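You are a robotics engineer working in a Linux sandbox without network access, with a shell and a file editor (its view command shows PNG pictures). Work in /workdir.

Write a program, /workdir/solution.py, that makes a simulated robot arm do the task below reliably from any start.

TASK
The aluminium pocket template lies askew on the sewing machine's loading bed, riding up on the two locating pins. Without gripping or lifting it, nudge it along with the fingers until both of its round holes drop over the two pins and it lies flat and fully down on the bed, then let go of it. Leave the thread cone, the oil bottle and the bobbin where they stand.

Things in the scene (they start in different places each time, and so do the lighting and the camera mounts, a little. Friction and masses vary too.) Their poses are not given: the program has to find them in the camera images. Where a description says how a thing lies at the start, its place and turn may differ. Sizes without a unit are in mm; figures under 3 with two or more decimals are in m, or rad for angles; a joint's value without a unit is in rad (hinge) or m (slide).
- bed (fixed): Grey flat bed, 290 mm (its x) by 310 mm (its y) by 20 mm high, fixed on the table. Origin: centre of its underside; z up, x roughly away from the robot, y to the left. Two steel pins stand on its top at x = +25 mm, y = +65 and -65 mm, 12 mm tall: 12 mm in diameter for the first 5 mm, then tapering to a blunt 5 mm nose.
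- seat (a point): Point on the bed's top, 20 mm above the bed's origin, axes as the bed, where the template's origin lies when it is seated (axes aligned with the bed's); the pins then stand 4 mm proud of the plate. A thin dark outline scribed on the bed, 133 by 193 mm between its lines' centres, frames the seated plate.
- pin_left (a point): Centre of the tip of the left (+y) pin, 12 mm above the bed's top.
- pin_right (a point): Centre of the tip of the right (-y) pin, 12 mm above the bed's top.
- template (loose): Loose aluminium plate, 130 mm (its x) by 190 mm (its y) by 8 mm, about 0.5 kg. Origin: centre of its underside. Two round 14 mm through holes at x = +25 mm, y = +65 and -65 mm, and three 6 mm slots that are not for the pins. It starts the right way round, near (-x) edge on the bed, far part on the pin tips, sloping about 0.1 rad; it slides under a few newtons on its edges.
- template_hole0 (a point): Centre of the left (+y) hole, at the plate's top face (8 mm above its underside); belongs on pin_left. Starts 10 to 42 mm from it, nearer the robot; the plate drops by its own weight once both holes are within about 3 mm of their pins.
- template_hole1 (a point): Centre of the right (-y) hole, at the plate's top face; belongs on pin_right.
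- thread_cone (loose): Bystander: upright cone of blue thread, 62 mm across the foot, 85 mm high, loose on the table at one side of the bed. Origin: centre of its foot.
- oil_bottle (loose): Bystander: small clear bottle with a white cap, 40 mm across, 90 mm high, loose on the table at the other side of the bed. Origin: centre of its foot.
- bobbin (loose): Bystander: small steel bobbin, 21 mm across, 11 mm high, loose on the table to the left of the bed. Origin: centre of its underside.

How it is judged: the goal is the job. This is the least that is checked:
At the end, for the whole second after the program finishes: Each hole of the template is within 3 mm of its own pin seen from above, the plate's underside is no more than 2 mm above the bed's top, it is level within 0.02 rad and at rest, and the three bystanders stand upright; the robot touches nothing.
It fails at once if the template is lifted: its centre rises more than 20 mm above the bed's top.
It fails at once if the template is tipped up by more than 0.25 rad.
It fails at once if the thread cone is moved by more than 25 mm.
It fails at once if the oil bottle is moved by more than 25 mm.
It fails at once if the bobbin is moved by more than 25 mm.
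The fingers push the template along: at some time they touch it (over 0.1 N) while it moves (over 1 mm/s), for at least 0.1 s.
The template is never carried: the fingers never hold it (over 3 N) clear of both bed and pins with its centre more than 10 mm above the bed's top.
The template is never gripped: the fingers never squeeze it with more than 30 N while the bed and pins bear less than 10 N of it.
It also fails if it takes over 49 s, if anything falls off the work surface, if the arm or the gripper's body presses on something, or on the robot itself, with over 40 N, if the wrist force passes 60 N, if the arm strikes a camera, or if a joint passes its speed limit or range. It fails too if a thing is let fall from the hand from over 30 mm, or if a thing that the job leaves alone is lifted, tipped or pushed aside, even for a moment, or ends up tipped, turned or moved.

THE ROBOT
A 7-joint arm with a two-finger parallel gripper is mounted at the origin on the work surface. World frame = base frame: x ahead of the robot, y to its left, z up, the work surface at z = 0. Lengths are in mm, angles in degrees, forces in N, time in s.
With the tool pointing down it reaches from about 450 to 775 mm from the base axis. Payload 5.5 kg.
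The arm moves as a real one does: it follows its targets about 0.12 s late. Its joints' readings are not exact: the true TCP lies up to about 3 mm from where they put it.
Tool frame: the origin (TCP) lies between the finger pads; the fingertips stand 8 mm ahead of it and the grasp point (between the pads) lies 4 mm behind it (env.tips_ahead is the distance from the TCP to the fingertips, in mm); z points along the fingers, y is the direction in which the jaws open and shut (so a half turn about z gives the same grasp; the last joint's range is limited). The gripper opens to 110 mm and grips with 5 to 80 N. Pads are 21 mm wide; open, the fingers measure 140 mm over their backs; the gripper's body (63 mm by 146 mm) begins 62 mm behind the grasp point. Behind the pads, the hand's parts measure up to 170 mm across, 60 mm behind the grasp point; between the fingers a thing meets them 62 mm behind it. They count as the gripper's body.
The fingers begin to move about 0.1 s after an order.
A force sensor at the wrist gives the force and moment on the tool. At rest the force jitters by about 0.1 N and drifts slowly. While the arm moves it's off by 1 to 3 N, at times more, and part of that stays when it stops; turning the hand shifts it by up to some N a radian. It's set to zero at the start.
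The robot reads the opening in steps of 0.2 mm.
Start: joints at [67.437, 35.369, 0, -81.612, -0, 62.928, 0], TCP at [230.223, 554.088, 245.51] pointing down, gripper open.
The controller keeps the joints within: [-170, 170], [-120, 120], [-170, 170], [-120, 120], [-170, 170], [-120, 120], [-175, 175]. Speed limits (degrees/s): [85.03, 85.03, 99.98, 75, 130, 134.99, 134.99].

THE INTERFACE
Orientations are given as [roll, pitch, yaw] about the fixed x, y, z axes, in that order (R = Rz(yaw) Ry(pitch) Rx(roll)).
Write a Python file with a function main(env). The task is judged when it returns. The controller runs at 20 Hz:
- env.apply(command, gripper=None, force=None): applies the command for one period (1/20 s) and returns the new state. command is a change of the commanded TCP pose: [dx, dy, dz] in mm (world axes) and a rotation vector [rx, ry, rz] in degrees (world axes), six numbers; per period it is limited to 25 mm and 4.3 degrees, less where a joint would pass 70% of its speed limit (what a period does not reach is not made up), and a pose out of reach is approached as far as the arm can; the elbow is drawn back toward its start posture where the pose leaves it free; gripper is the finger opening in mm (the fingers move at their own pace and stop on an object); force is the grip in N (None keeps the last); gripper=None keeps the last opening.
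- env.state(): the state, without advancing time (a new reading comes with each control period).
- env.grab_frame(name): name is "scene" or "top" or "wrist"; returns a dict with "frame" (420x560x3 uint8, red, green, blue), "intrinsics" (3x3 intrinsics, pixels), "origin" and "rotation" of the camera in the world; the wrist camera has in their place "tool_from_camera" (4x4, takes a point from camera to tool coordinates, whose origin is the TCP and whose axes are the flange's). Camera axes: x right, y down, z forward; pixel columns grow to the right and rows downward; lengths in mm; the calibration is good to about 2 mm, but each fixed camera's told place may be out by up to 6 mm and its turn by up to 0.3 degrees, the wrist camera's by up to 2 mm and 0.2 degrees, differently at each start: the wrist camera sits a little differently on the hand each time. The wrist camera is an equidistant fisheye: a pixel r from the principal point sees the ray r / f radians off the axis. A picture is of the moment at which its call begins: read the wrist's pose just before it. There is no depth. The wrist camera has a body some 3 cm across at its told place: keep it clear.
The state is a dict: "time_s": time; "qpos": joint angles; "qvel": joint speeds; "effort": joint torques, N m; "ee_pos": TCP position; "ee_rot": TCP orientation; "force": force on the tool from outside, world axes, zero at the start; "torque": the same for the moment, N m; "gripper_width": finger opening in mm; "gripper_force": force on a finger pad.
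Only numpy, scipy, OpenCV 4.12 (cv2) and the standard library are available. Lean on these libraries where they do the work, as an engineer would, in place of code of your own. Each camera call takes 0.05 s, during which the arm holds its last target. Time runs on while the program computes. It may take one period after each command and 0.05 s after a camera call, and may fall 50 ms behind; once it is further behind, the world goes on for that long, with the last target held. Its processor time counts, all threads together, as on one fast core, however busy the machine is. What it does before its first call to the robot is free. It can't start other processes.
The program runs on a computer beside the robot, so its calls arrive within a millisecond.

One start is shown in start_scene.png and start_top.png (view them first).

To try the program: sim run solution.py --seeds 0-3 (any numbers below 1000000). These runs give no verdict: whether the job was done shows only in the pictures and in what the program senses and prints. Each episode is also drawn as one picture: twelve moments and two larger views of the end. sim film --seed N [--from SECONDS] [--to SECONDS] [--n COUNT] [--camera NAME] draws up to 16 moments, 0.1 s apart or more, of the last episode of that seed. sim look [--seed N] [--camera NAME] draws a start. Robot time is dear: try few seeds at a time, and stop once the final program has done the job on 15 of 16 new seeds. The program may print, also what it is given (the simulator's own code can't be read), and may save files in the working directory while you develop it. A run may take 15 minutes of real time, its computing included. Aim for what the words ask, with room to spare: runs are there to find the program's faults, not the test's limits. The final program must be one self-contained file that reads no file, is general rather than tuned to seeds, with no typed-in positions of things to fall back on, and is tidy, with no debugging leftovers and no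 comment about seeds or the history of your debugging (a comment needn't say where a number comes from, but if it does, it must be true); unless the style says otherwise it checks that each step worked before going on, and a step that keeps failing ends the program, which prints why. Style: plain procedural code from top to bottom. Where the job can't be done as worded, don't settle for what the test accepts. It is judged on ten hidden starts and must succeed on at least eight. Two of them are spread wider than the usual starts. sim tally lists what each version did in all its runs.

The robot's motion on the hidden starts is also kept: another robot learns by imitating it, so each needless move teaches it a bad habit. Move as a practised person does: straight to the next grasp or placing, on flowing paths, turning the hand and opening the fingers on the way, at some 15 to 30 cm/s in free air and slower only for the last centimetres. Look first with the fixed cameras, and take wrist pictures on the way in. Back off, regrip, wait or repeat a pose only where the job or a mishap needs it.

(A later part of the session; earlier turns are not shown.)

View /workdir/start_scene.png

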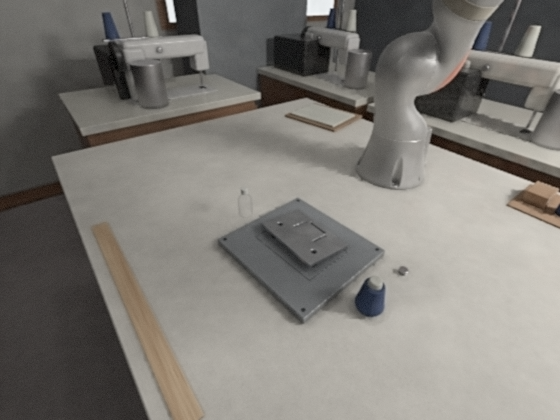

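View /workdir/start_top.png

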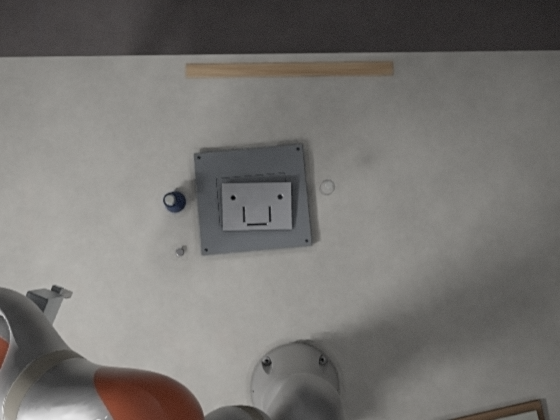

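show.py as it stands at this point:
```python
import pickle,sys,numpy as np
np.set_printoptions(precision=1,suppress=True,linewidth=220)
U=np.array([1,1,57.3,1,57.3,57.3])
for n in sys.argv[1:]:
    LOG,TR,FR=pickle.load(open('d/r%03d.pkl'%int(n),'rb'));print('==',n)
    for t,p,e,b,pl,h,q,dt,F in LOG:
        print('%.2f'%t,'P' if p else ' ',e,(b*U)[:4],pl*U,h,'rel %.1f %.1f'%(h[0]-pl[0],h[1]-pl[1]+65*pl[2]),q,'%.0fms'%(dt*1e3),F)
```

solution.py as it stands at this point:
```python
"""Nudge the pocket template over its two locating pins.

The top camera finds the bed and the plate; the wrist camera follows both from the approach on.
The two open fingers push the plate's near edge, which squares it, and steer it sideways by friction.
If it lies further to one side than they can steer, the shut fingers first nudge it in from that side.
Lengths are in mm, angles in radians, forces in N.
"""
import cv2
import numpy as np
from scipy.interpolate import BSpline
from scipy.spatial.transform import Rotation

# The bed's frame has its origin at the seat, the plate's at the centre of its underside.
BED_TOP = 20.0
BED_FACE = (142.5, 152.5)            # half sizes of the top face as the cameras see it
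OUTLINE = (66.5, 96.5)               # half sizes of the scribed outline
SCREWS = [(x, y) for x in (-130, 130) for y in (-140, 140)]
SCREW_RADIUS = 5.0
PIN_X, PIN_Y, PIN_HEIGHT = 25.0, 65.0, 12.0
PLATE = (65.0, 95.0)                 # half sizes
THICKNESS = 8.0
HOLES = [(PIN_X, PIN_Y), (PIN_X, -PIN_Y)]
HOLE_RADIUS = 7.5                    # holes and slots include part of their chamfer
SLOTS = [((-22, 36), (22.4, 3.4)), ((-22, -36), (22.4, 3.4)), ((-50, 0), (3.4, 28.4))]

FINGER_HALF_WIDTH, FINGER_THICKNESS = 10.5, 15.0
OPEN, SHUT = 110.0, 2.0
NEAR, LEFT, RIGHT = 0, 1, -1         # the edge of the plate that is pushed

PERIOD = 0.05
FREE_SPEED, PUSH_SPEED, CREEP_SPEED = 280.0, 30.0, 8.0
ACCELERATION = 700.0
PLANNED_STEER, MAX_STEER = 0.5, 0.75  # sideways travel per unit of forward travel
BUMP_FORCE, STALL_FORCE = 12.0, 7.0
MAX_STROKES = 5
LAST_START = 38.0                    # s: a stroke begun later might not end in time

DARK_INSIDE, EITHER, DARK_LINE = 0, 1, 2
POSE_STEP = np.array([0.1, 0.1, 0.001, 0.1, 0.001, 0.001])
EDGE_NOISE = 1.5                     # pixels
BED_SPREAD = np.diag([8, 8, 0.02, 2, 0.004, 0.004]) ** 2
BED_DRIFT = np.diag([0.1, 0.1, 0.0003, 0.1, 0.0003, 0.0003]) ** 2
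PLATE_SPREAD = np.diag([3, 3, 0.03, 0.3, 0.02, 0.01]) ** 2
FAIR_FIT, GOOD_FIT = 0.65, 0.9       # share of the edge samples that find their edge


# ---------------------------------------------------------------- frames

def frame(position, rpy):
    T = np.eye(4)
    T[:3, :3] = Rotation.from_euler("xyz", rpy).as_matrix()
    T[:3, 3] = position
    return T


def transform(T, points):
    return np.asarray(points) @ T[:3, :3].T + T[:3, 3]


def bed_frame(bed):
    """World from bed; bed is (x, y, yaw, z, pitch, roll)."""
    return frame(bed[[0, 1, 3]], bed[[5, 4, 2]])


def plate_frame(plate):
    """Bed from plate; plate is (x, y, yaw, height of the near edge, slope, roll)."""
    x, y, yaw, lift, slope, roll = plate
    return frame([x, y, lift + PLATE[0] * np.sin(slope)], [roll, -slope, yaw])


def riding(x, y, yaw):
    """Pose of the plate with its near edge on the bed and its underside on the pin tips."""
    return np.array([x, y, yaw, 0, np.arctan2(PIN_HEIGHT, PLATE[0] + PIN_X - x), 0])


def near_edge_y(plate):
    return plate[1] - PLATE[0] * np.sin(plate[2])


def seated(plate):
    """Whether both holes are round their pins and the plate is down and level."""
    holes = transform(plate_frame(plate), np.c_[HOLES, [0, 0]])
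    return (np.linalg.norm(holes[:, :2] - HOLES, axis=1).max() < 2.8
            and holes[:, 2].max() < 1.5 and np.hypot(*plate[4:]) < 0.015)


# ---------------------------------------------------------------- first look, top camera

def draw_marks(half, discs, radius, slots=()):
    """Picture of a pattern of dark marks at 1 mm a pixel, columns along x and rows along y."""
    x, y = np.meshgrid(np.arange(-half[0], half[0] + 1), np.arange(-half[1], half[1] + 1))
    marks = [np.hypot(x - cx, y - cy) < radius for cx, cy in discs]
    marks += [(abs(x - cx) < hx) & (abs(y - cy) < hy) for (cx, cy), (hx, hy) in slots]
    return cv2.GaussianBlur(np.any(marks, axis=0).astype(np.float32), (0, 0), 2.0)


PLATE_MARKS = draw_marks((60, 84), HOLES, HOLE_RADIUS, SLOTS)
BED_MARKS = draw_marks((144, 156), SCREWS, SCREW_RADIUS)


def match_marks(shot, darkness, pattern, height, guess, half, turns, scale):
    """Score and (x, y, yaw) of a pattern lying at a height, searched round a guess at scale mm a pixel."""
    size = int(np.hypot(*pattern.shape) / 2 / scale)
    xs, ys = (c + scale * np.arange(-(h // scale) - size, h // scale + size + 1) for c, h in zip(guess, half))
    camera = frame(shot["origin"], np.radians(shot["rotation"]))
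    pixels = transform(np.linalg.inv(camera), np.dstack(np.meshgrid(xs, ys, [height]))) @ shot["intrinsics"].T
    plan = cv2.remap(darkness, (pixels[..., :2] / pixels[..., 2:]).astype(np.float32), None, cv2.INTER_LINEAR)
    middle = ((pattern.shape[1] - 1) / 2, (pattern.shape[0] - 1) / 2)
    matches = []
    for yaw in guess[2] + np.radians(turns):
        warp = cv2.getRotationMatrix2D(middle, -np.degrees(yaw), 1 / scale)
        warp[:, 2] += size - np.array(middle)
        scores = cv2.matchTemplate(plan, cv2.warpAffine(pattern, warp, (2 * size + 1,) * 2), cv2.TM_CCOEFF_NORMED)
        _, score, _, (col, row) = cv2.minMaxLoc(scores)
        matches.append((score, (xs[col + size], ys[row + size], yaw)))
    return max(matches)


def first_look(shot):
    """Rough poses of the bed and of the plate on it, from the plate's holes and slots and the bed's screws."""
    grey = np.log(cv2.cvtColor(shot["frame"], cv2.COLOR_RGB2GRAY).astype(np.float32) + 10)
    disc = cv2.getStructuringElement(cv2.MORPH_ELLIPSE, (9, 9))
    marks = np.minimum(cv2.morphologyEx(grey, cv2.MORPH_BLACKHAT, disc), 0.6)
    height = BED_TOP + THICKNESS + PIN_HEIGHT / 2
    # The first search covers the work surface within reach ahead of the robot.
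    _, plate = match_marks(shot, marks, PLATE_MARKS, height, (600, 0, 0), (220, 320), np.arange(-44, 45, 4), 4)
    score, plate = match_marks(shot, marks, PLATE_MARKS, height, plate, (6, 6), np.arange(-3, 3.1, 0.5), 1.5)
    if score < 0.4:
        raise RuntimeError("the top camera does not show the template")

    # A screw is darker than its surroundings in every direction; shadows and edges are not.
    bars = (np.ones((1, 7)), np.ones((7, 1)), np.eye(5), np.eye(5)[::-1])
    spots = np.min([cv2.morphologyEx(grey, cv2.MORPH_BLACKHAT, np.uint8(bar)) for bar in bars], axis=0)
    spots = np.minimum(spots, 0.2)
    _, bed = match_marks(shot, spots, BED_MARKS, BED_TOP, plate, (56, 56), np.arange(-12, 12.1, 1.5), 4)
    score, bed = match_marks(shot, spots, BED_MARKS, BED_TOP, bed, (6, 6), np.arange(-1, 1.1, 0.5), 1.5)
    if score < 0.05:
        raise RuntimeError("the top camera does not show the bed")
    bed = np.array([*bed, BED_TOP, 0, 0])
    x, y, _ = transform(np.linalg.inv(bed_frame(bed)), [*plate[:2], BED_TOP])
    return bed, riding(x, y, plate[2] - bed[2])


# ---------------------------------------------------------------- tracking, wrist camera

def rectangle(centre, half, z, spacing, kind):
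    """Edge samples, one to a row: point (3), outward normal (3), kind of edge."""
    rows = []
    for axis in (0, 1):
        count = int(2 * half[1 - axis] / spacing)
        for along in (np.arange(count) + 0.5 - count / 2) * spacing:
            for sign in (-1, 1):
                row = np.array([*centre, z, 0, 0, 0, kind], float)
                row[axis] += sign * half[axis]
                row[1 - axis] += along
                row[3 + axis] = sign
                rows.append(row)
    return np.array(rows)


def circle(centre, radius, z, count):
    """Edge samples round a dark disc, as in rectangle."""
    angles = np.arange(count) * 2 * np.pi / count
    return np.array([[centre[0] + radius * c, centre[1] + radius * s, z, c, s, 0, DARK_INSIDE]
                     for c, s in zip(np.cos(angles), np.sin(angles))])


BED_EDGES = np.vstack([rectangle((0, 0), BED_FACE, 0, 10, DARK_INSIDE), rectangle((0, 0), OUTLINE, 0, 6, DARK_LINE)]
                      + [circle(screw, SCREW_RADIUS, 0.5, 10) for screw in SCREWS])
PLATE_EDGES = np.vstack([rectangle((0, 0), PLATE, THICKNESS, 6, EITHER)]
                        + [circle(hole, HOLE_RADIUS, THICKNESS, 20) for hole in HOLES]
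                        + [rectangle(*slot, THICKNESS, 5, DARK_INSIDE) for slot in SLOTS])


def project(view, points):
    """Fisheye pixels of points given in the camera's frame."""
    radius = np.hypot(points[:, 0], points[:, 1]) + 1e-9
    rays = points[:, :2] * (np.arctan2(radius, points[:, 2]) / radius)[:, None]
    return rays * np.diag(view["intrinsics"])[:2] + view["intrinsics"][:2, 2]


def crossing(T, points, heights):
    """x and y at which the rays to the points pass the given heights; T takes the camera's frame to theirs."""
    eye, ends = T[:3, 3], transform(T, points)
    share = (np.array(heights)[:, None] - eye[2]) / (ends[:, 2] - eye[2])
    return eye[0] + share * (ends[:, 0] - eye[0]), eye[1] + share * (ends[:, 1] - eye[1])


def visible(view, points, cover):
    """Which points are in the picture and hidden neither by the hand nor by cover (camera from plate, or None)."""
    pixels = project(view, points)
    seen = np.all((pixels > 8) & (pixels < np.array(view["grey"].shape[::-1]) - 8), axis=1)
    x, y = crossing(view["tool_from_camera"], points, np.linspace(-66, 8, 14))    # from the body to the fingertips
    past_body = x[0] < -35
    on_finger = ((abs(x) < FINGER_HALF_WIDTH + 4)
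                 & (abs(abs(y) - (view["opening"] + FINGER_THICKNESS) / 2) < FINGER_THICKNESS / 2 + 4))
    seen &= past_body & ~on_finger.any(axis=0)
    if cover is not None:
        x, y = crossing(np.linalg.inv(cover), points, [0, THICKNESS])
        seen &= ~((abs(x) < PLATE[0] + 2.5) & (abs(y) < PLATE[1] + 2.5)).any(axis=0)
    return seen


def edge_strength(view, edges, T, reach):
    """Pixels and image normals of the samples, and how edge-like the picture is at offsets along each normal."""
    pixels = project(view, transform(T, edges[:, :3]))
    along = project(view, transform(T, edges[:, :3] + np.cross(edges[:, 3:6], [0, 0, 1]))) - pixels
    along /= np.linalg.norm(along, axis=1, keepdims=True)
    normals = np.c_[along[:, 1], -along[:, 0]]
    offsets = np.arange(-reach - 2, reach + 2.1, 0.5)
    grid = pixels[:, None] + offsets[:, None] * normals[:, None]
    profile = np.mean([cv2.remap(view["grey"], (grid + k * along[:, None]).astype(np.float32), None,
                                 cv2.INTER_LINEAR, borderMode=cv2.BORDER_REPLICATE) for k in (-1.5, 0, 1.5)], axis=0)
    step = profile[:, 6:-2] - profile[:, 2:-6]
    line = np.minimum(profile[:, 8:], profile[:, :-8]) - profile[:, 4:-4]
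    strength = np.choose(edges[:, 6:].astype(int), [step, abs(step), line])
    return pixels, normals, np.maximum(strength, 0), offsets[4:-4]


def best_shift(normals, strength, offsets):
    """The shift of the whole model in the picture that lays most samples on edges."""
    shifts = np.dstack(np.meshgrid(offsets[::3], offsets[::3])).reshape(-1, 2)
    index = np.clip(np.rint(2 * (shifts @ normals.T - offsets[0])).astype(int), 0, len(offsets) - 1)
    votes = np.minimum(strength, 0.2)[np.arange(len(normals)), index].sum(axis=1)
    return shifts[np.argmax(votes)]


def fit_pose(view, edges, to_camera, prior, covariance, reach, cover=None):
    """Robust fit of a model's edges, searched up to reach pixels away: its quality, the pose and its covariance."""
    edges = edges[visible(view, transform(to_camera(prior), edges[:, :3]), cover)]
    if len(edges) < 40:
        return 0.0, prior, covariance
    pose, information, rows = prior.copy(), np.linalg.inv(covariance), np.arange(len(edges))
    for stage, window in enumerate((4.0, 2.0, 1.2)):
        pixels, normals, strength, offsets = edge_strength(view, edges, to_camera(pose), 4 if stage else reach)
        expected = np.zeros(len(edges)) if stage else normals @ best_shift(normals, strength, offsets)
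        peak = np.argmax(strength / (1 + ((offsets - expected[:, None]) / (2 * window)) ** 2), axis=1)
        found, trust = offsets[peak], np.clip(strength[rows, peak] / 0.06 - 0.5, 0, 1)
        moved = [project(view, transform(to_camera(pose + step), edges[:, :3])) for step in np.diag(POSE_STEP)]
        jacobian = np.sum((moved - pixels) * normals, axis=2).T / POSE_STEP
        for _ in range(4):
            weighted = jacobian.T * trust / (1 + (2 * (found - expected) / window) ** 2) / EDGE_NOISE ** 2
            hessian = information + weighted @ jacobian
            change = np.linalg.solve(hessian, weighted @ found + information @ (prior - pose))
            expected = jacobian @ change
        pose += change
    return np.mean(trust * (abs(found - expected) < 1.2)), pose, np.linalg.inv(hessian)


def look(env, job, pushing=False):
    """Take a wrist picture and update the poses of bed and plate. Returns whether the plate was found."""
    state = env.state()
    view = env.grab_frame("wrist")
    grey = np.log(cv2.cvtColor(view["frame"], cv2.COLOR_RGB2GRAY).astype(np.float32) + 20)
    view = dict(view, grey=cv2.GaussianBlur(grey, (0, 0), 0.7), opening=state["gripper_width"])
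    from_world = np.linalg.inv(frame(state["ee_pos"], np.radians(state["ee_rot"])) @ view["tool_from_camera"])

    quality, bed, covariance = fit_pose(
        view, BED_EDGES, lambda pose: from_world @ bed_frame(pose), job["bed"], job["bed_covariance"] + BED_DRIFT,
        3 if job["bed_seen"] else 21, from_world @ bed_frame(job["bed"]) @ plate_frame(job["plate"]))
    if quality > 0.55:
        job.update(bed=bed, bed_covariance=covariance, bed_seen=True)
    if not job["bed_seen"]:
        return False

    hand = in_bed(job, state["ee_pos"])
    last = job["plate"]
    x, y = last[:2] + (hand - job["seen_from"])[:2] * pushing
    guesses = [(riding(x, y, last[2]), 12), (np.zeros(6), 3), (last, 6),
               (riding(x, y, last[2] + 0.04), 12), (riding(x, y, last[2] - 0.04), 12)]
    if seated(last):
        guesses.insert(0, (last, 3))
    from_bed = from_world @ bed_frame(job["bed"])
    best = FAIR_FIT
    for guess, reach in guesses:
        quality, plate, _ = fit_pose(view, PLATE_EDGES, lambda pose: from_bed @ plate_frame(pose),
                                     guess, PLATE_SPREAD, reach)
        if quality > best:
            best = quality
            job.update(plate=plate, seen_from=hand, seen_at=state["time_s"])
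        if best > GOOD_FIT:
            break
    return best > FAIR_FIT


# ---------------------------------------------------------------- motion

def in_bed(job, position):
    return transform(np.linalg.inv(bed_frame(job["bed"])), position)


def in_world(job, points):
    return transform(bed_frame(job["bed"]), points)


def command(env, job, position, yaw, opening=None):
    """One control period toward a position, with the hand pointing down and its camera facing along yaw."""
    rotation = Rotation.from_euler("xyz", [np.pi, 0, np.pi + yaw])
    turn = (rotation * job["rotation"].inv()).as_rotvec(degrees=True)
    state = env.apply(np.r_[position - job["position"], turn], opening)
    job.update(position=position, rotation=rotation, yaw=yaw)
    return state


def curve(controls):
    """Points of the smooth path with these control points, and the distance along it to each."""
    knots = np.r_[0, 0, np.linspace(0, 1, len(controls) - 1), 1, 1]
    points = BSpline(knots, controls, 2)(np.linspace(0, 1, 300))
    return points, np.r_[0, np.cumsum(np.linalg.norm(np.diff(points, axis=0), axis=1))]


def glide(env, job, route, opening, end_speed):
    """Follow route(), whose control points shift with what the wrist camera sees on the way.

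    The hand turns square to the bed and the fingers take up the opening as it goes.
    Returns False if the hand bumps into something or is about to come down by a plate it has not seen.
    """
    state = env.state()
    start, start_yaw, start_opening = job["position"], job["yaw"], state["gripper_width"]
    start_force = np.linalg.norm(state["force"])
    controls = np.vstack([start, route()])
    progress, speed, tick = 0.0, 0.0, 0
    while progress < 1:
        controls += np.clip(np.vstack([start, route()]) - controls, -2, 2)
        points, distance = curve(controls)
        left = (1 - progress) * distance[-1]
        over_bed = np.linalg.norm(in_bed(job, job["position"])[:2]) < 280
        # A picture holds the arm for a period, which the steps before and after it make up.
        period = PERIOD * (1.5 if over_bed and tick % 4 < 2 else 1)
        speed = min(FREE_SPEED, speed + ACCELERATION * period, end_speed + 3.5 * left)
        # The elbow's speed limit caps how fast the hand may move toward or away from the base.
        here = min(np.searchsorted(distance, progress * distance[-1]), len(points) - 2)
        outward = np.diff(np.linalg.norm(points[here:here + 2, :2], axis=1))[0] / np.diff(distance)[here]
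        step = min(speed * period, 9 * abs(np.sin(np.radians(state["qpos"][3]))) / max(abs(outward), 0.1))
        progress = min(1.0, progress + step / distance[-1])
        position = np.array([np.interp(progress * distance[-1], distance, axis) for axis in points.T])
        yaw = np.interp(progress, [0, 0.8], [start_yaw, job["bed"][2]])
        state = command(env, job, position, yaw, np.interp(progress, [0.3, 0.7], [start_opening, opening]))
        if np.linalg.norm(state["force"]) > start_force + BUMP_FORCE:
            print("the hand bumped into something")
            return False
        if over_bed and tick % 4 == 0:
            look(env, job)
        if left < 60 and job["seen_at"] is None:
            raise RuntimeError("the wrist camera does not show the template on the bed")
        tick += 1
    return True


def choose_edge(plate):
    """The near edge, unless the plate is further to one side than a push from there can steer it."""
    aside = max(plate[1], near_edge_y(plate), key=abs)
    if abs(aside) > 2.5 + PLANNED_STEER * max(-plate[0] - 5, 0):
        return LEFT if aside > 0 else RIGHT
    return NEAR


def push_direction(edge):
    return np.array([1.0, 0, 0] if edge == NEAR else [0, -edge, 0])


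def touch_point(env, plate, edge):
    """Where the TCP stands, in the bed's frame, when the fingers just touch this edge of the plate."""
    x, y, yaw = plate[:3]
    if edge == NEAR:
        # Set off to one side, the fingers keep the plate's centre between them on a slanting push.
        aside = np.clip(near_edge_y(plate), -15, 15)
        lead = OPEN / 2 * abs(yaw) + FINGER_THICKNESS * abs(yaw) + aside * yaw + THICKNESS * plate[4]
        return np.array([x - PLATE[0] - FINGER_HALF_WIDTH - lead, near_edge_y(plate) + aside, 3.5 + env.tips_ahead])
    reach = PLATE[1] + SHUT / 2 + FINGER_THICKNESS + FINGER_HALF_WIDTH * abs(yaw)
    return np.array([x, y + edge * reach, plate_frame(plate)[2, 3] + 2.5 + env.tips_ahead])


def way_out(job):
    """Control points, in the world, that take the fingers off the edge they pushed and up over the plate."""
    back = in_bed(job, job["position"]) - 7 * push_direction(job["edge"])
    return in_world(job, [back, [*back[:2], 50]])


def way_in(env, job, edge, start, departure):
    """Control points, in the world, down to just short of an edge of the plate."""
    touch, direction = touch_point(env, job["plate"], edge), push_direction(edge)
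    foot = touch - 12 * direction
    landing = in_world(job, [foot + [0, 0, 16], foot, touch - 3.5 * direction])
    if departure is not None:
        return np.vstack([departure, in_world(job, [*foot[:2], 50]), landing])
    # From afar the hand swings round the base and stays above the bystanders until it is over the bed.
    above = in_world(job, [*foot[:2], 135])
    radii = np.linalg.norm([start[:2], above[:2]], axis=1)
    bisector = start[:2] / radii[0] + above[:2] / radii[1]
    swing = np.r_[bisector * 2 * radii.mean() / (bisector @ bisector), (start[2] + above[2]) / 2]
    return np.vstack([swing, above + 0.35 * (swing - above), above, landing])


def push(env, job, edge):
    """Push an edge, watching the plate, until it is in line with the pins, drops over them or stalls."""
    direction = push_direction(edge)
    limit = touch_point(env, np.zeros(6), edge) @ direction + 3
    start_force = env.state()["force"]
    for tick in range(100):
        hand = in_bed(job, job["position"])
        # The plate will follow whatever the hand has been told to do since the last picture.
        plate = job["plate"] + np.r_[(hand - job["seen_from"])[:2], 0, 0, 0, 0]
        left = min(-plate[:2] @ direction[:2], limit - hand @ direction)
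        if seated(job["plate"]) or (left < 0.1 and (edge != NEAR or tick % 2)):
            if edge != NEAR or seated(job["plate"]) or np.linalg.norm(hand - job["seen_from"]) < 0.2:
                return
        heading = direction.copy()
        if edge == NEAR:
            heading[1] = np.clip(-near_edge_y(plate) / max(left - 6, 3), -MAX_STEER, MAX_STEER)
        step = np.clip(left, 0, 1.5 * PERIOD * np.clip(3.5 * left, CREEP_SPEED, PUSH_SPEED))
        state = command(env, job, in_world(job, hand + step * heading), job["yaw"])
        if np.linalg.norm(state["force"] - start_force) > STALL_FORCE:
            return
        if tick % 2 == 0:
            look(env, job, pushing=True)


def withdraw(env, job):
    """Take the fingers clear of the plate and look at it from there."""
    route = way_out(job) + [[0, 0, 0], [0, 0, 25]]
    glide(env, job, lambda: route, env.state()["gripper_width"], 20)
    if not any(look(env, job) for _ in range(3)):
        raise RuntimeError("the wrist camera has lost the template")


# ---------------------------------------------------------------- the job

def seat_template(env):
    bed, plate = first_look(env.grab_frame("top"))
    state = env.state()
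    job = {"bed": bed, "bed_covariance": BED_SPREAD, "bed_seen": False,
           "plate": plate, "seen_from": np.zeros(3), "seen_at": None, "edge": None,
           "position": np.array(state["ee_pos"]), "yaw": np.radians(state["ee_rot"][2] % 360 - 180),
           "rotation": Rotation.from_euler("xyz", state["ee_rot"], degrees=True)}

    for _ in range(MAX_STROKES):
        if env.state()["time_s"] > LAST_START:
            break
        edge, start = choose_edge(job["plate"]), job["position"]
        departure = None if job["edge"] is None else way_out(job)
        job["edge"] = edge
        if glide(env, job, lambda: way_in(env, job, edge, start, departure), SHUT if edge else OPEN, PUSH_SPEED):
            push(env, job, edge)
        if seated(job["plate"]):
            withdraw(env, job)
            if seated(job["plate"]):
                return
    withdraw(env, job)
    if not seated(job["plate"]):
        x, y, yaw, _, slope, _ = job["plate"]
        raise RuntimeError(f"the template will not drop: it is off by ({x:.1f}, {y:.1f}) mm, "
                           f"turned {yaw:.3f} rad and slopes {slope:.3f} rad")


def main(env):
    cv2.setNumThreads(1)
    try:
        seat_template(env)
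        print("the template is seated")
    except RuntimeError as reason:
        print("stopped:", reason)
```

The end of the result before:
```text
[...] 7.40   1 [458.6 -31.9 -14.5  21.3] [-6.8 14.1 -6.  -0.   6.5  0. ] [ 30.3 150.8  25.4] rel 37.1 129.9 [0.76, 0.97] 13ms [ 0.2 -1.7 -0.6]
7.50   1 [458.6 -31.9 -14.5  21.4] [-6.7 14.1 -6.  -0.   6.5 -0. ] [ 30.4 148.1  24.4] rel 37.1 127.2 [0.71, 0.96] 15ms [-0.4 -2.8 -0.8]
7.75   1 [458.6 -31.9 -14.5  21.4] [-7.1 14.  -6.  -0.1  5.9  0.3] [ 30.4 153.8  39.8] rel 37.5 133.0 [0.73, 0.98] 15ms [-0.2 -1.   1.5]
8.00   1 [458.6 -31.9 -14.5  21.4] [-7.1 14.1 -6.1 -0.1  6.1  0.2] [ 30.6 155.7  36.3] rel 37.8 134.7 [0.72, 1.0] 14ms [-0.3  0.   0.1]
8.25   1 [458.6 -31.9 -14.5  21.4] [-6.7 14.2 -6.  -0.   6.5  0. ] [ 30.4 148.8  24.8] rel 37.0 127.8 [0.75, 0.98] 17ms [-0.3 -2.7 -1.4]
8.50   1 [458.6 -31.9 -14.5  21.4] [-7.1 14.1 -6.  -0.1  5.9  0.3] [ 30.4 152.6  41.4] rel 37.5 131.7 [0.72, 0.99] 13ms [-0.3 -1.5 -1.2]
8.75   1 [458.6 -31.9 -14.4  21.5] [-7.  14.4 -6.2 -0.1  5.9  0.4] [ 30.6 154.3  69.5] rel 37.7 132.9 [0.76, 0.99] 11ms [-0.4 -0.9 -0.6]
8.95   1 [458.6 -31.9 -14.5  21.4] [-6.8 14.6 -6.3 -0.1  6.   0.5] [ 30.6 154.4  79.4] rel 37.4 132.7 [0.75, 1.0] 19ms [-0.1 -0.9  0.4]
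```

```bash
cd /workdir; python3 - <<'E'
import pickle,numpy as np
np.set_printoptions(precision=1,suppress=True,linewidth=220)
L,TR,FR=pickle.load(open('d/r000.pkl','rb'))
for s,c in TR[20:62:3]: print('%.2f'%s['time_s'],s['qpos'],s['ee_pos'],'%.0f'%np.hypot(*s['ee_pos'][:2]),s['ee_rot'])
s=open('solution.py').read()
a=s.index('def command(');b=s.index('# ---------------------------------------------------------------- the job')
s=s[:a]+'''def lean_needed(position, yaw):
    """How far the hand must lean away from the base, along yaw, for the TCP to reach this position."""
    along = position[:2] @ [np.cos(yaw), np.sin(yaw)]
    across_squared = position[:2] @ position[:2] - along ** 2
    shortfall = np.sqrt(max(MIN_WRIST_RADIUS ** 2 - across_squared, 0)) - along
    return np.arcsin(np.clip(shortfall / WRIST_TO_TCP, 0, 0.5))


def command(env, job, position, yaw, lean, opening=None):
    """One control period toward a position, with the hand's camera on the side that yaw points to."""
    rotation = Rotation.from_euler("xyz", [np.pi, -lean, np.pi + yaw])
    turn = (rotation * job["rotation"].inv()).as_rotvec(degrees=True)
    state = env.apply(np.r_[position - job["position"], turn], opening)
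    job.update(position=position, rotation=rotation, yaw=yaw, lean=lean)
    return state


def hold_still(env, job):
    """Let the arm come to rest and take the place where it stands as the commanded one."""
    for _ in range(6):
        state = env.apply(np.zeros(6))
    job.update(position=np.array(state["ee_pos"]), rotation=Rotation.from_euler("xyz", state["ee_rot"], degrees=True))


def curve(controls):
    """Points of the smooth path with these control points, and the distance along it to each."""
    knots = np.r_[0, 0, np.linspace(0, 1, len(controls) - 1), 1, 1]
    points = BSpline(knots, controls, 2)(np.linspace(0, 1, 500))
    return points, np.r_[0, np.cumsum(np.linalg.norm(np.diff(points, axis=0), axis=1))]


def glide(env, job, route, end_lean, opening):
    """Follow route(), whose control points shift with what the wrist camera sees on the way.

    The hand turns square to the bed, leans, and sets its fingers as it goes, and ends at pushing speed.
    Returns whether it got there.
    """
    state = env.state()
    start, start_yaw, start_lean = job["position"], job["yaw"], job["lean"]
    start_opening, start_force = state["gripper_width"], np.linalg.norm(state["force"])
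    controls = np.vstack([start, route()])
    progress, speed, tick = 0.0, 0.0, 0
    while progress < 1:
        controls += np.clip(np.vstack([start, route()]) - controls, -2, 2)
        points, distance = curve(controls)
        left = (1 - progress) * distance[-1]
        if left < 60 and not job["plate_seen"]:
            raise RuntimeError("the wrist camera does not show the template on the bed")

        # A picture holds the arm for a period, which the steps before and after it make up.
        over_bed = np.linalg.norm(in_bed(job, job["position"])[:2]) < 280
        period = PERIOD * (1.5 if over_bed and tick % 4 < 2 else 1)
        speed = min(FREE_SPEED, speed + ACCELERATION * period, PUSH_SPEED + BRAKING * left)
        # The elbow's speed limit caps how fast the hand may move toward or away from the base.
        outward = np.interp(distance[-1] - left, distance, np.gradient(np.hypot(*points.T[:2]), distance))
        step = min(speed * period, RADIAL_STEP * abs(np.sin(np.radians(state["qpos"][3]))) / max(abs(outward), 0.1))

        progress = min(1.0, progress + step / distance[-1])
        position = np.array([np.interp(progress * distance[-1], distance, axis) for axis in points.T])
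        yaw = np.interp(progress, [0, 0.8], [start_yaw, job["bed"][2]])
        lean = max(np.interp(progress, [0.1, 0.8], [start_lean, end_lean]), lean_needed(position, yaw))
        state = command(env, job, position, yaw, lean, np.interp(progress, [0.3, 0.7], [start_opening, opening]))
        if np.linalg.norm(state["force"]) > start_force + BUMP_FORCE:
            print("the hand bumped into something")
            return False
        if np.linalg.norm(points - state["ee_pos"], axis=1).min() > MAX_STRAY:
            print("the arm could not follow its path")
            hold_still(env, job)
            return False
        if over_bed and tick % 4 == 0:
            look(env, job)
        tick += 1
    return True


def choose_edge(plate):
    """The near edge, unless the plate is further to one side than a push from there can steer it."""
    aside = max(plate[1], near_edge_y(plate), key=abs)
    if abs(aside) > 2.5 + PLANNED_STEER * max(-plate[0] - 5, 0):
        return LEFT if aside > 0 else RIGHT
    return NEAR


def push_direction(edge):
    return np.array([1.0, 0, 0] if edge == NEAR else [0, -edge, 0])


def touch_point(env, plate, edge, lean):
    """Where the TCP stands, in the bed's frame, when the fingers just touch this edge of the plate."""
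    x, y, yaw, _, slope, _ = plate
    # From the TCP to the front corner of a fingertip, which is the lowest point of a leaning hand.
    corner = Rotation.from_euler("y", lean).apply([FINGER_HALF_WIDTH, 0, -env.tips_ahead])
    if edge == NEAR:
        # Set off to one side, the fingers keep the plate's centre between them on a slanting push.
        aside = np.clip(near_edge_y(plate), -15, 15)
        skew = (OPEN / 2 + FINGER_THICKNESS) * abs(yaw) + aside * yaw
        overhang = THICKNESS * slope + (THICKNESS - TIP_CLEARANCE) * np.tan(lean)
        return np.array([x - PLATE[0] - skew - overhang, near_edge_y(plate) + aside, TIP_CLEARANCE]) - corner
    # At the sides the fingers stay as high as the edge allows, for the hand passes over the bystanders.
    reach = PLATE[1] + SHUT / 2 + FINGER_THICKNESS + FINGER_HALF_WIDTH * abs(yaw)
    return np.array([x + FINGER_HALF_WIDTH, y + edge * reach, plate_frame(plate)[2, 3] + TIP_CLEARANCE]) - corner


def way_out(job, height):
    """Control points, in the world, that take the fingers off the edge they pushed and up to a height."""
    back = in_bed(job, job["position"]) - 7 * push_direction(job["edge"])
    return in_world(job, [back + [0, 0, 2], [*back[:2], height]])


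def way_in(env, job, edge, lean, start, departure):
    """Control points, in the world, down to just short of an edge of the plate."""
    touch, direction = touch_point(env, job["plate"], edge, lean), push_direction(edge)
    foot = touch - STANDOFF * direction
    landing = in_world(job, [foot + [0, 0, 16], foot, touch - 3.5 * direction])
    if departure is not None:
        return np.vstack([departure, in_world(job, [*foot[:2], OVER_PLATE]), landing])
    # From afar the hand swings round the base and stays above the bystanders until it is over the bed.
    above = in_world(job, [*foot[:2], OVER_BYSTANDERS])
    radii = np.linalg.norm([start[:2], above[:2]], axis=1)
    bisector = start[:2] / radii[0] + above[:2] / radii[1]
    swing = np.r_[bisector * 2 * radii.mean() / (bisector @ bisector), (start[2] + above[2]) / 2]
    return np.vstack([swing, above + 0.35 * (swing - above), above, landing])


def approach(env, job, edge):
    """Bring the fingers to an edge of the plate in one sweep. Returns whether they got there."""
    start = job["position"]
    departure = None if job["edge"] is None else way_out(job, OVER_PLATE)
    foot = touch_point(env, job["plate"], edge, 0) - STANDOFF * push_direction(edge)
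    lean = lean_needed(in_world(job, foot), job["bed"][2])
    job["edge"] = edge
    return glide(env, job, lambda: way_in(env, job, edge, lean, start, departure), lean, OPEN if edge == NEAR else SHUT)


def push(env, job, edge):
    """Push an edge, watching the plate, until it is in line with the pins, drops over them or stalls."""
    direction = push_direction(edge)
    limit = touch_point(env, np.zeros(6), edge, job["lean"]) @ direction + 3
    start_force = env.state()["force"]
    periods_to_drop = 5 if edge == NEAR else 0
    for tick in range(100):
        hand = in_bed(job, job["position"])
        # The plate will follow whatever the hand has been told to do since the last picture.
        plate = job["plate"] + np.r_[(hand - job["seen_from"])[:2], 0, 0, 0, 0]
        left = min(-plate[:2] @ direction[:2], limit - hand @ direction)
        periods_to_drop -= left < 0.1
        if seated(job["plate"]) or periods_to_drop < 0:
            return
        heading = direction.copy()
        if edge == NEAR:
            heading[1] = np.clip(-near_edge_y(plate) / max(left - 6, 3), -MAX_STEER, MAX_STEER)
        step = np.clip(left, 0, 1.5 * PERIOD * np.clip(BRAKING * left, CREEP_SPEED, PUSH_SPEED))
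        state = command(env, job, in_world(job, hand + step * heading), job["yaw"], job["lean"])
        if np.linalg.norm(state["force"] - start_force) > STALL_FORCE:
            return
        if tick % 2 == 0:
            look(env, job, pushing=True)


def withdraw(env, job):
    """Take the fingers clear of the plate and look at it from there."""
    route = way_out(job, 1.5 * OVER_PLATE)
    glide(env, job, lambda: route, job["lean"], env.state()["gripper_width"])
    if not any(look(env, job) for _ in range(3)):
        raise RuntimeError("the wrist camera has lost the template")


'''+s[b:]
s=s.replace('''        edge, start = choose_edge(job["plate"]), job["position"]
        departure = None if job["edge"] is None else way_out(job)
        job["edge"] = edge
        if glide(env, job, lambda: way_in(env, job, edge, start, departure), SHUT if edge else OPEN, PUSH_SPEED):
''','''        edge = choose_edge(job["plate"])
        if approach(env, job, edge):
''')
s=s.replace('"seen_at": None, "edge": None,','"plate_seen": False, "edge": None, "lean": 0.0,').replace('seen_at=state["time_s"]','plate_seen=True')
s=s.replace('''ACCELERATION = 700.0
''','''ACCELERATION = 700.0
BRAKING = 3.5                        # speed allowed per mm still to go
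RADIAL_STEP = 9.0                    # per period, with the elbow at a right angle
MIN_WRIST_RADIUS = 430.0             # any nearer the base axis and the elbow nears its stop
WRIST_TO_TCP = 275.0
MAX_STRAY = 10.0
TIP_CLEARANCE, STANDOFF = 3.5, 12.0
OVER_PLATE, OVER_BYSTANDERS = 50.0, 135.0     # heights of the TCP above the bed
''').replace("0.65, 0.9  ","0.65, 0.82 ")
open('solution.py','w').write(s)
E
(cat solution.py; echo "PLANNED_STEER,MAX_STEER=3,1.4"; cat harness.txt) > dev.py; sim run dev.py --seeds 21; sim run dev.py --seeds 31;  python3 show.py 1 2
```

```text
1.10 [ 52.8  30.8  -8.1 -95.1   5.1  54.5   6.6] [368.6 392.9 212.8] 539 [ 180.     0.  -143.7]
1.25 [ 49.6  30.4  -9.4 -97.    6.   53.    7.6] [390.6 357.8 206. ] 530 [ 180.     0.  -149.8]
1.40 [ 46.3  30.  -10.8 -99.2   6.9  51.5   8.6] [408.6 320.5 199.1] 519 [ 180.     0.  -155.9]
1.55 [  43.1   29.2  -12.  -102.     7.7   49.6    9.6] [419.5 280.7 192. ] 505 [-180.    0. -162.]
1.70 [  40.5   27.5  -13.3 -106.2    8.3   47.2   11. ] [417.6 240.6 185.5] 482 [-180.    0. -168.]
1.90 [  38.3   25.3  -14.7 -111.     8.9   44.7   12.7] [407.6 201.3 180.1] 455 [ 180.    0. -174.]
2.10 [  35.5   23.2  -16.1 -115.8    9.3   42.2   13.8] [395.9 159.5 174.4] 427 [180.    0.  179.9]
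2.30 [  32.1   21.7  -17.8 -119.6   10.1   40.3   14.4] [386.1 116.5 168.6] 403 [-179.9   -0.2  173.3]
2.45 [  29.2   22.1  -19.3 -119.9   11.1   40.3   14.1] [389.7  87.4 165.5] 399 [-179.7   -0.7  168.4]
2.65 [  23.9   25.8  -19.4 -119.9   13.5   37.8    9.7] [396.6  51.9 140.7] 400 [-179.4   -1.3  165.7]
2.85 [  20.2   32.8  -16.6 -119.9   17.1   31.3    5.6] [400.   43.3  90.1] 402 [-179.3   -1.6  165.5]
3.05 [  17.8   37.5  -13.8 -119.7   18.8   26.6    4.1] [399.9  42.7  54.8] 402 [-179.3   -1.7  165.5]
3.20 [  16.8   39.3  -12.8 -119.2   19.    25.3    3.7] [402.2  42.2  43. ] 404 [-179.3   -1.7  165.5]
3.45 [  16.    40.1  -12.3 -118.1   18.5   25.5    3.9] [409.1  40.   39.8] 411 [-179.3   -1.7  165.5]
seed 21: ran (6.45 s)
  peaks (forces smoothed over 0.04 s; joint_speed as a share of its limit): {'wrist_N': 5.27, 'joint_speed': 0.48}
  printed:
    top [462.5 -26.5 -14. ] [-22.3  23.3  -4. ]
    push 0 3.2-4.4 [-20.7  20.8  -3.6] -> [ 2.2 -0.7 -0.1 -0.3 -0.3  0. ]
    the template is seated
    d/r001.pkl end [ 2.46 -0.53 -0.06 -0.75  0.02 -0.12]
seed 21 drawn, picture: /workdir/pics/film_5_21.png
1 run
seed 31: ran (7.15 s)
  peaks (forces smoothed over 0.04 s; joint_speed as a share of its limit): {'wrist_N': 5.5, 'joint_speed': 0.45}
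  printed:
    top [616. -64.  -1.] [-22.2 -18.9  -3. ]
    push 0 4.0-5.1 [-19.9 -20.7  -3. ] -> [ 2.1  0.1 -0.1 -0.5  0.7  0.3]
    the template is seated
    d/r002.pkl end [ 1.99  0.14 -0.08 -0.56  0.43  0.19]
seed 31 drawn, picture: /workdir/pics/film_6_31.png
1 run
== 1
1.70   0 [457.9 -31.  -14.5  21.3] [-22.   21.2  -3.9  -0.1   5.4   0.1] [-106.3  253.5  163.7] rel -84.3 227.9 [0.92, 0.94] 19ms [ 0.4 -0.8 -0.3]
1.95   0 [458.  -31.5 -14.5  21. ] [-21.6  20.8  -3.9  -0.1   5.5  -0.1] [-106.3  199.2  157.5] rel -84.7 173.9 [0.96, 0.96] 15ms [ 0.8 -0.1 -0.8]
2.20   0 [458.1 -31.7 -14.5  20.9] [-21.   20.6  -3.9  -0.2   5.5  -0.1] [-107.6  143.2  149.9] rel -86.6 118.2 [0.93, 0.98] 20ms [ 0.2  0.6 -0.1]
2.45   0 [458.1 -31.9 -14.5  21. ] [-20.2  20.5  -3.7  -0.1   6.    0.1] [-109.3   84.8  139.8] rel -89.1 60.1 [0.93, 1.0] 17ms [-0.3  0.5  4.2]
2.70   0 [458.1 -32.1 -14.4  21. ] [-20.3  20.8  -3.6  -0.2   6.   -0.1] [-110.2   43.    93.7] rel -89.9 18.2 [0.98, 0.99] 14ms [-0.3 -3.6  2.5]
2.95   0 [458.2 -32.1 -14.4  21. ] [-20.7  20.8  -3.7  -0.1   6.   -0.1] [-110.8   40.    37.7] rel -90.2 15.0 [0.99, 0.96] 14ms [-1.1 -0.8 -1. ]
3.20   0 [458.2 -32.1 -14.4  21. ] [-20.7  20.8  -3.6  -0.2   6.    0. ] [-107.4   40.    15.8] rel -86.7 15.1 [0.0, 0.89] 12ms [-0.5 -0.8 -1. ]
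3.30 P 0 [458.2 -32.1 -14.4  21. ] [-20.6  20.8  -3.6  -0.1   6.   -0. ] [-103.9   39.9   14.2] rel -83.3 15.0 [0.0, 0.9] 15ms [-0.  -0.1 -0.3]
3.45 P 0 [458.2 -32.1 -14.4  21. ] [-20.5  20.8  -3.5  -0.1   6.   -0. ] [-100.1   36.    13.9] rel -79.6 11.3 [0.0, 0.92] 19ms [-1.   0.8 -0.6]
3.60 P 0 [458.2 -32.1 -14.4  21. ] [-18.6  18.7  -1.3  -0.2   6.    0.1] [-95.7  30.   13.9] rel -77.1 9.7 [0.0, 0.92] 13ms [-0.9  0.6  0. ]
3.75 P 0 [458.2 -32.1 -14.4  21. ] [-15.4  15.    0.1  -0.2   6.3   0. ] [-91.3  23.7  13.9] rel -75.8 8.8 [0.0, 0.94] 10ms [-1.5  1.4  0.1]
3.90 P 0 [458.2 -32.1 -14.4  21. ] [-10.9   8.8   0.2  -0.2   6.5  -0. ] [-86.8  17.4  13.9] rel -75.9 8.8 [0.0, 0.93] 13ms [-2.   1.  -0.2]
4.05 P 0 [458.2 -32.1 -14.4  21. ] [-6.6  3.2  0.1 -0.2  6.8  0. ] [-82.5  11.7  13.9] rel -75.9 8.7 [0.0, 0.93] 15ms [-1.8  0.   0.1]
4.20 P 0 [458.2 -32.1 -14.4  21. ] [-3.5  0.9  0.2 -0.2  6.5  0.1] [-79.5   9.6  13.9] rel -76.0 8.9 [0.0, 0.92] 10ms [-1.  -0.8  0.5]
4.35 P 0 [458.2 -32.1 -14.4  21. ] [ 2.2 -0.7 -0.1 -0.3 -0.3  0. ] [-77.8   9.1  13.9] rel -80.0 9.8 [0.0, 0.62, 0.94] 21ms [-0.6 -0.8  0.2]
4.45   0 [458.2 -32.1 -14.4  21. ] [ 2.3 -0.7 -0.1 -0.5 -0.3  0. ] [-77.   9.  14.] rel -79.3 9.6 [0.0, 0.93] 14ms [ 0.6 -1.1 -0.8]
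4.70   0 [458.2 -32.1 -14.4  21. ] [ 2.2 -0.7 -0.1 -0.5 -0.2 -0.1] [-81.8   9.   31.7] rel -84.0 9.6 [0.0, 0.97] 11ms [-1.4 -0.3 -2.9]
4.95   0 [458.3 -32.2 -14.4  21. ] [ 2.5 -0.6 -0.1 -0.7 -0.  -0.1] [-83.5   9.1  62.8] rel -86.0 9.7 [0.99, 0.96] 16ms [-0.4 -0.5  0.4]
5.10   0 [458.4 -32.3 -14.4  20.9] [ 2.5 -0.5 -0.1 -0.8  0.  -0.1] [-83.7   9.1  72. ] rel -86.2 9.6 [0.94, 0.98] 16ms [-0.1 -0.4  0.9]
== 2
2.30   0 [608.6 -65.6  -1.6  21.6] [-21.5 -19.3  -3.   -0.1   6.    0.6] [-35.1 244.4 161.8] rel -13.6 260.3 [0.97, 0.99] 25ms [ 0.5 -0.6 -0. ]
2.55   0 [608.9 -66.2  -1.5  21.5] [-21.2 -19.8  -2.9  -0.2   6.1   0.7] [-53.9 182.4 157.2] rel -32.7 198.9 [0.96, 1.0] 21ms [0.7 0.9 0.1]
2.80   0 [609.  -66.6  -1.5  21.4] [-20.8 -20.6  -3.1  -0.3   5.5   0.2] [-72.7 116.2 150.9] rel -51.9 133.3 [0.77, 1.0] 22ms [ 1.2  0.1 -0.9]
3.05   0 [609.1 -66.9  -1.5  21.3] [-20.4 -21.   -3.1  -0.2   5.2  -0. ] [-91.   48.8 143.6] rel -70.6 66.2 [0.64, 1.0] 18ms [ 0.7  0.9 -0.1]
3.30   0 [609.2 -67.1  -1.4  20.9] [-20.  -20.8  -3.   -0.1   5.6   0.2] [-107.5  -13.2  120.8] rel -87.5 4.2 [0.66, 1.0] 21ms [-1.1 -4.3  4.8]
3.55   0 [609.2 -67.3  -1.4  20.7] [-19.7 -20.8  -3.   -0.1   6.2   0.3] [-112.5  -32.    60.6] rel -92.8 -14.6 [0.65, 0.99] 18ms [ 0.7 -2.1 -0.3]
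3.80   0 [609.3 -67.4  -1.4  20.6] [-19.9 -20.7  -3.   -0.1   6.2   0.5] [-112.4  -32.3   21.3] rel -92.5 -15.0 [0.67, 0.98] 16ms [-1.1 -1.9 -0.6]
4.00 P 0 [609.3 -67.4  -1.4  20.6] [-19.9 -20.6  -3.   -0.    6.2   0.5] [-106.4  -32.2   12.1] rel -86.4 -15.0 [0.0, 0.96] 12ms [ 0.4 -2.5  0.2]
4.15 P 0 [609.3 -67.4  -1.4  20.6] [-20.  -20.5  -3.   -0.1   6.3   0.4] [-101.7  -28.4   11.5] rel -81.6 -11.4 [0.0, 0.97] 15ms [-0.3 -2.2 -0.4]
4.30 P 0 [609.3 -67.4  -1.4  20.6] [-17.2 -16.5  -2.1  -0.1   6.5   0.5] [-97.2 -22.5  11.5] rel -80.0 -8.5 [0.0, 0.97] 14ms [-1.  -2.8 -0.1]
4.45 P 0 [609.3 -67.4  -1.4  20.6] [-14.2 -11.5  -1.   -0.1   6.7   0.4] [-92.7 -17.1  11.5] rel -78.5 -6.7 [0.0, 0.99] 15ms [-1.  -3.7  0. ]
4.60 P 0 [609.3 -67.4  -1.4  20.6] [-10.6  -6.   -0.2  -0.1   6.9   0.3] [-88.2 -11.3  11.5] rel -77.6 -5.6 [0.0, 0.98] 17ms [-2.  -2.9 -0. ]
4.75 P 0 [609.3 -67.4  -1.4  20.6] [-6.5 -2.  -0.2 -0.1  7.1  0.3] [-84.1  -7.4  11.5] rel -77.6 -5.6 [0.0, 0.98] 18ms [-1.  -1.9  0.4]
4.90 P 0 [609.3 -67.4  -1.4  20.6] [-2.  -0.6 -0.1 -0.2  4.6  0.3] [-81.2  -6.1  11.5] rel -79.2 -5.7 [0.0, 1.0] 21ms [ 0.3 -0.9  0.1]
5.05 P 0 [609.3 -67.4  -1.4  20.6] [ 2.1  0.1 -0.1 -0.5  0.7  0.3] [-79.6  -5.8  11.5] rel -81.6 -6.1 [0.0, 0.96] 15ms [ 0.5 -1.3 -0.1]
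5.15   0 [609.3 -67.4  -1.4  20.6] [ 2.   0.2 -0.1 -0.5  0.4  0.3] [-79.3  -5.8  11.6] rel -81.3 -6.1 [0.0, 1.0] 14ms [ 1.3 -1.6 -1.4]
5.40   0 [609.3 -67.4  -1.4  20.6] [ 2.   0.1 -0.1 -0.6  0.4  0.3] [-84.3  -5.7  29.2] rel -86.4 -6.0 [0.0, 0.99] 12ms [ 0.2 -2.1 -1.7]
5.65   0 [609.3 -67.4  -1.4  20.6] [ 2.   0.  -0.1 -0.6  0.4  0.2] [-85.9  -5.8  61.7] rel -87.9 -6.0 [0.49, 1.0] 20ms [ 0.6 -0.9  0.4]
5.80   0 [609.3 -67.4  -1.4  20.6] [ 2.   0.1 -0.1 -0.6  0.4  0.2] [-86.1  -5.8  71.4] rel -88.1 -6.0 [0.61, 0.98] 18ms [ 0.6 -1.3  0.7]
```

```bash
cd /workdir; cat > bundle.py <<'E'
import pickle,sys,numpy as np,cv2
from solution import *
from scipy.optimize import least_squares
np.set_printoptions(precision=2,suppress=True,linewidth=220)
for n in sys.argv[1:]:
    LOG,TR,FR=pickle.load(open('d/r%03d.pkl'%int(n),'rb'));FR=[f for f in FR if f[0]=='wrist']
    D=[];plates=[]
    for (t,p,e,b,pl,h,q,dt,F),(_,s,w) in zip(LOG,FR):
        grey=np.log(cv2.cvtColor(w["frame"], cv2.COLOR_RGB2GRAY).astype(np.float32)+20)
        v=dict(w,grey=cv2.GaussianBlur(grey,(0,0),.7),opening=s['gripper_width'])
        fw=np.linalg.inv(frame(s['ee_pos'],np.radians(s['ee_rot']))@w['tool_from_camera'])
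        grp=0 if np.linalg.norm(pl[:2]-LOG[3][4][:2])<1.8 and not p else (1 if seated(pl) else None)
        for E,T,cov,k in ((BED_EDGES,fw@bed_frame(b),fw@bed_frame(b)@plate_frame(pl),-1),(PLATE_EDGES,fw@bed_frame(b)@plate_frame(pl),None,grp)):
            if k is None: continue
            E=E[visible(v,transform(T,E[:,:3]),cov)]
            if len(E)<5: continue
            px,nm,st,of=edge_strength(v,E,T,3);pk=st.argmax(1);ok=st.max(1)>.08
            D.append((v,fw,k,E[ok],(px+nm*of[pk][:,None])[ok],nm[ok]))
    b0=LOG[-1][3];p0=LOG[3][4]
    def res(x,split=False):
        out=[]
        for v,fw,k,E,px,nm in D:
            T=frame(x[9:12],x[6:9]/57.3)@fw@bed_frame(b0+x[:6]*[1,1,1/57.3,1,1/57.3,1/57.3])
            P=E[:,:3].copy()
            if k==0: T=T@plate_frame(riding(*(p0[:3]+x[16:19]*[1,1,1/57.3])))
            if k==1: T=T@plate_frame(np.r_[x[19:22]*[1,1,1/57.3],0,0,0])
            if k<0: P+=E[:,3:6]*x[22]*((abs(E[:,0])>140)|(abs(E[:,1])>150))[:,None]
            else: P+=E[:,3:6]*np.where(E[:,6]==EITHER,x[23],x[24])[:,None]
            c=v['intrinsics'][:2,2];u=project(v,transform(T,P))-c
            u=u*(1+x[12]/100+x[13]/100*(u**2).sum(1,keepdims=True)/325**2)+c+x[14:16]
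            out.append(((u-px)*nm).sum(1))
        return np.concatenate(out+[x*W])
    for name,free in (('base',[]),('camrot',[6,7,8]),('f',[12]),('rot+f',[6,7,8,12]),('all',range(6,16))):
        W=np.full(25,.3);W[6:16]=1e3;W[list(free)]=1
        f=lambda x:res(x)
        x=np.zeros(25)
        for it in range(6):
            r=f(x);J=np.stack([(f(x+1e-4*d)-r)/1e-4 for d in np.eye(25)],1);w=1/(1+(r/.7)**2);w[-25:]=1
            x-=np.linalg.solve((J.T*w)@J,(J.T*w)@r)
        print(n,'%-7s'%name,'med %.3f'%np.median(abs(r)),'bed',x[:6],'cam',x[6:12],'f,k,c',x[12:16],'ride',p0[:2]+x[16:18],'seat',x[19:22],'edges',x[22:])
E
python3 bundle.py 1 2
```

```text
1 base    med 0.400 bed [-0.12 -0.39 -0.01 -0.55 -0.08  0.01] cam [ 0. -0.  0. -0. -0. -0.] f,k,c [-0. -0. -0. -0.] ride [-21.09  21.4 ] seat [ 2.08 -0.17 -0.09] edges [ 0.68 -0.06  0.14]
1 camrot  med 0.338 bed [-0.44 -0.32  0.39 -0.4   0.25  0.07] cam [ 0.33 -0.2   0.41 -0.   -0.   -0.  ] f,k,c [-0. -0. -0. -0.] ride [-21.26  21.49] seat [ 1.55 -0.25 -0.05] edges [ 0.75 -0.09  0.14]
1 f       med 0.386 bed [ 0.42 -0.59 -0.03  0.   -0.03 -0.  ] cam [ 0. -0.  0. -0. -0. -0.] f,k,c [-0.34 -0.   -0.   -0.  ] ride [-21.29  21.44] seat [ 1.85 -0.09 -0.07] edges [ 0.84 -0.07  0.14]
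1 rot+f   med 0.338 bed [-0.29 -0.29  0.39 -0.24  0.26  0.07] cam [ 0.33 -0.18  0.42 -0.   -0.   -0.  ] f,k,c [-0.11 -0.   -0.   -0.  ] ride [-21.3   21.49] seat [ 1.51 -0.25 -0.04] edges [ 0.8  -0.09  0.15]
1 all     med 0.341 bed [-0.73 -0.13  0.39 -0.31  0.16  0.08] cam [ 0.29 -0.1   0.43  0.09 -0.32 -0.2 ] f,k,c [ 0.15 -0.32 -0.47 -0.16] ride [-21.33  21.53] seat [ 1.54 -0.22 -0.05] edges [ 0.86 -0.11  0.15]
2 base    med 0.468 bed [ 0.01 -0.2   0.02 -0.18 -0.39  0.2 ] cam [-0. -0.  0. -0. -0. -0.] f,k,c [-0. -0. -0.  0.] ride [-20.45 -20.19] seat [ 1.9   0.36 -0.12] edges [ 0.85 -0.09  0.03]
2 camrot  med 0.370 bed [-0.01 -0.66  0.32  0.02 -0.23  0.28] cam [ 0.14 -0.18  0.37  0.   -0.   -0.  ] f,k,c [-0. -0.  0. -0.] ride [-20.91 -19.9 ] seat [ 1.34  0.61 -0.04] edges [ 1.09 -0.21 -0.  ]
2 f       med 0.445 bed [ 0.6  -0.19  0.01  1.04 -0.39  0.2 ] cam [-0. -0.  0. -0. -0. -0.] f,k,c [-0.55  0.   -0.    0.  ] ride [-20.67 -20.26] seat [ 1.66  0.35 -0.11] edges [ 1.02 -0.13  0.04]
2 rot+f   med 0.371 bed [ 0.05 -0.58  0.32  0.17 -0.23  0.29] cam [ 0.14 -0.17  0.38  0.   -0.   -0.  ] f,k,c [-0.07 -0.    0.   -0.  ] ride [-20.93 -19.92] seat [ 1.32  0.58 -0.04] edges [ 1.1  -0.21  0.  ]
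2 all     med 0.338 bed [-2.02  1.4   0.38  0.08 -0.34  0.37] cam [ 0.11 -0.14  0.44  1.99 -2.05 -0.67] f,k,c [ 0.11 -0.19 -0.11  0.16] ride [-20.86 -19.78] seat [ 1.36  0.67 -0.05] edges [ 0.95 -0.27 -0.  ]
```

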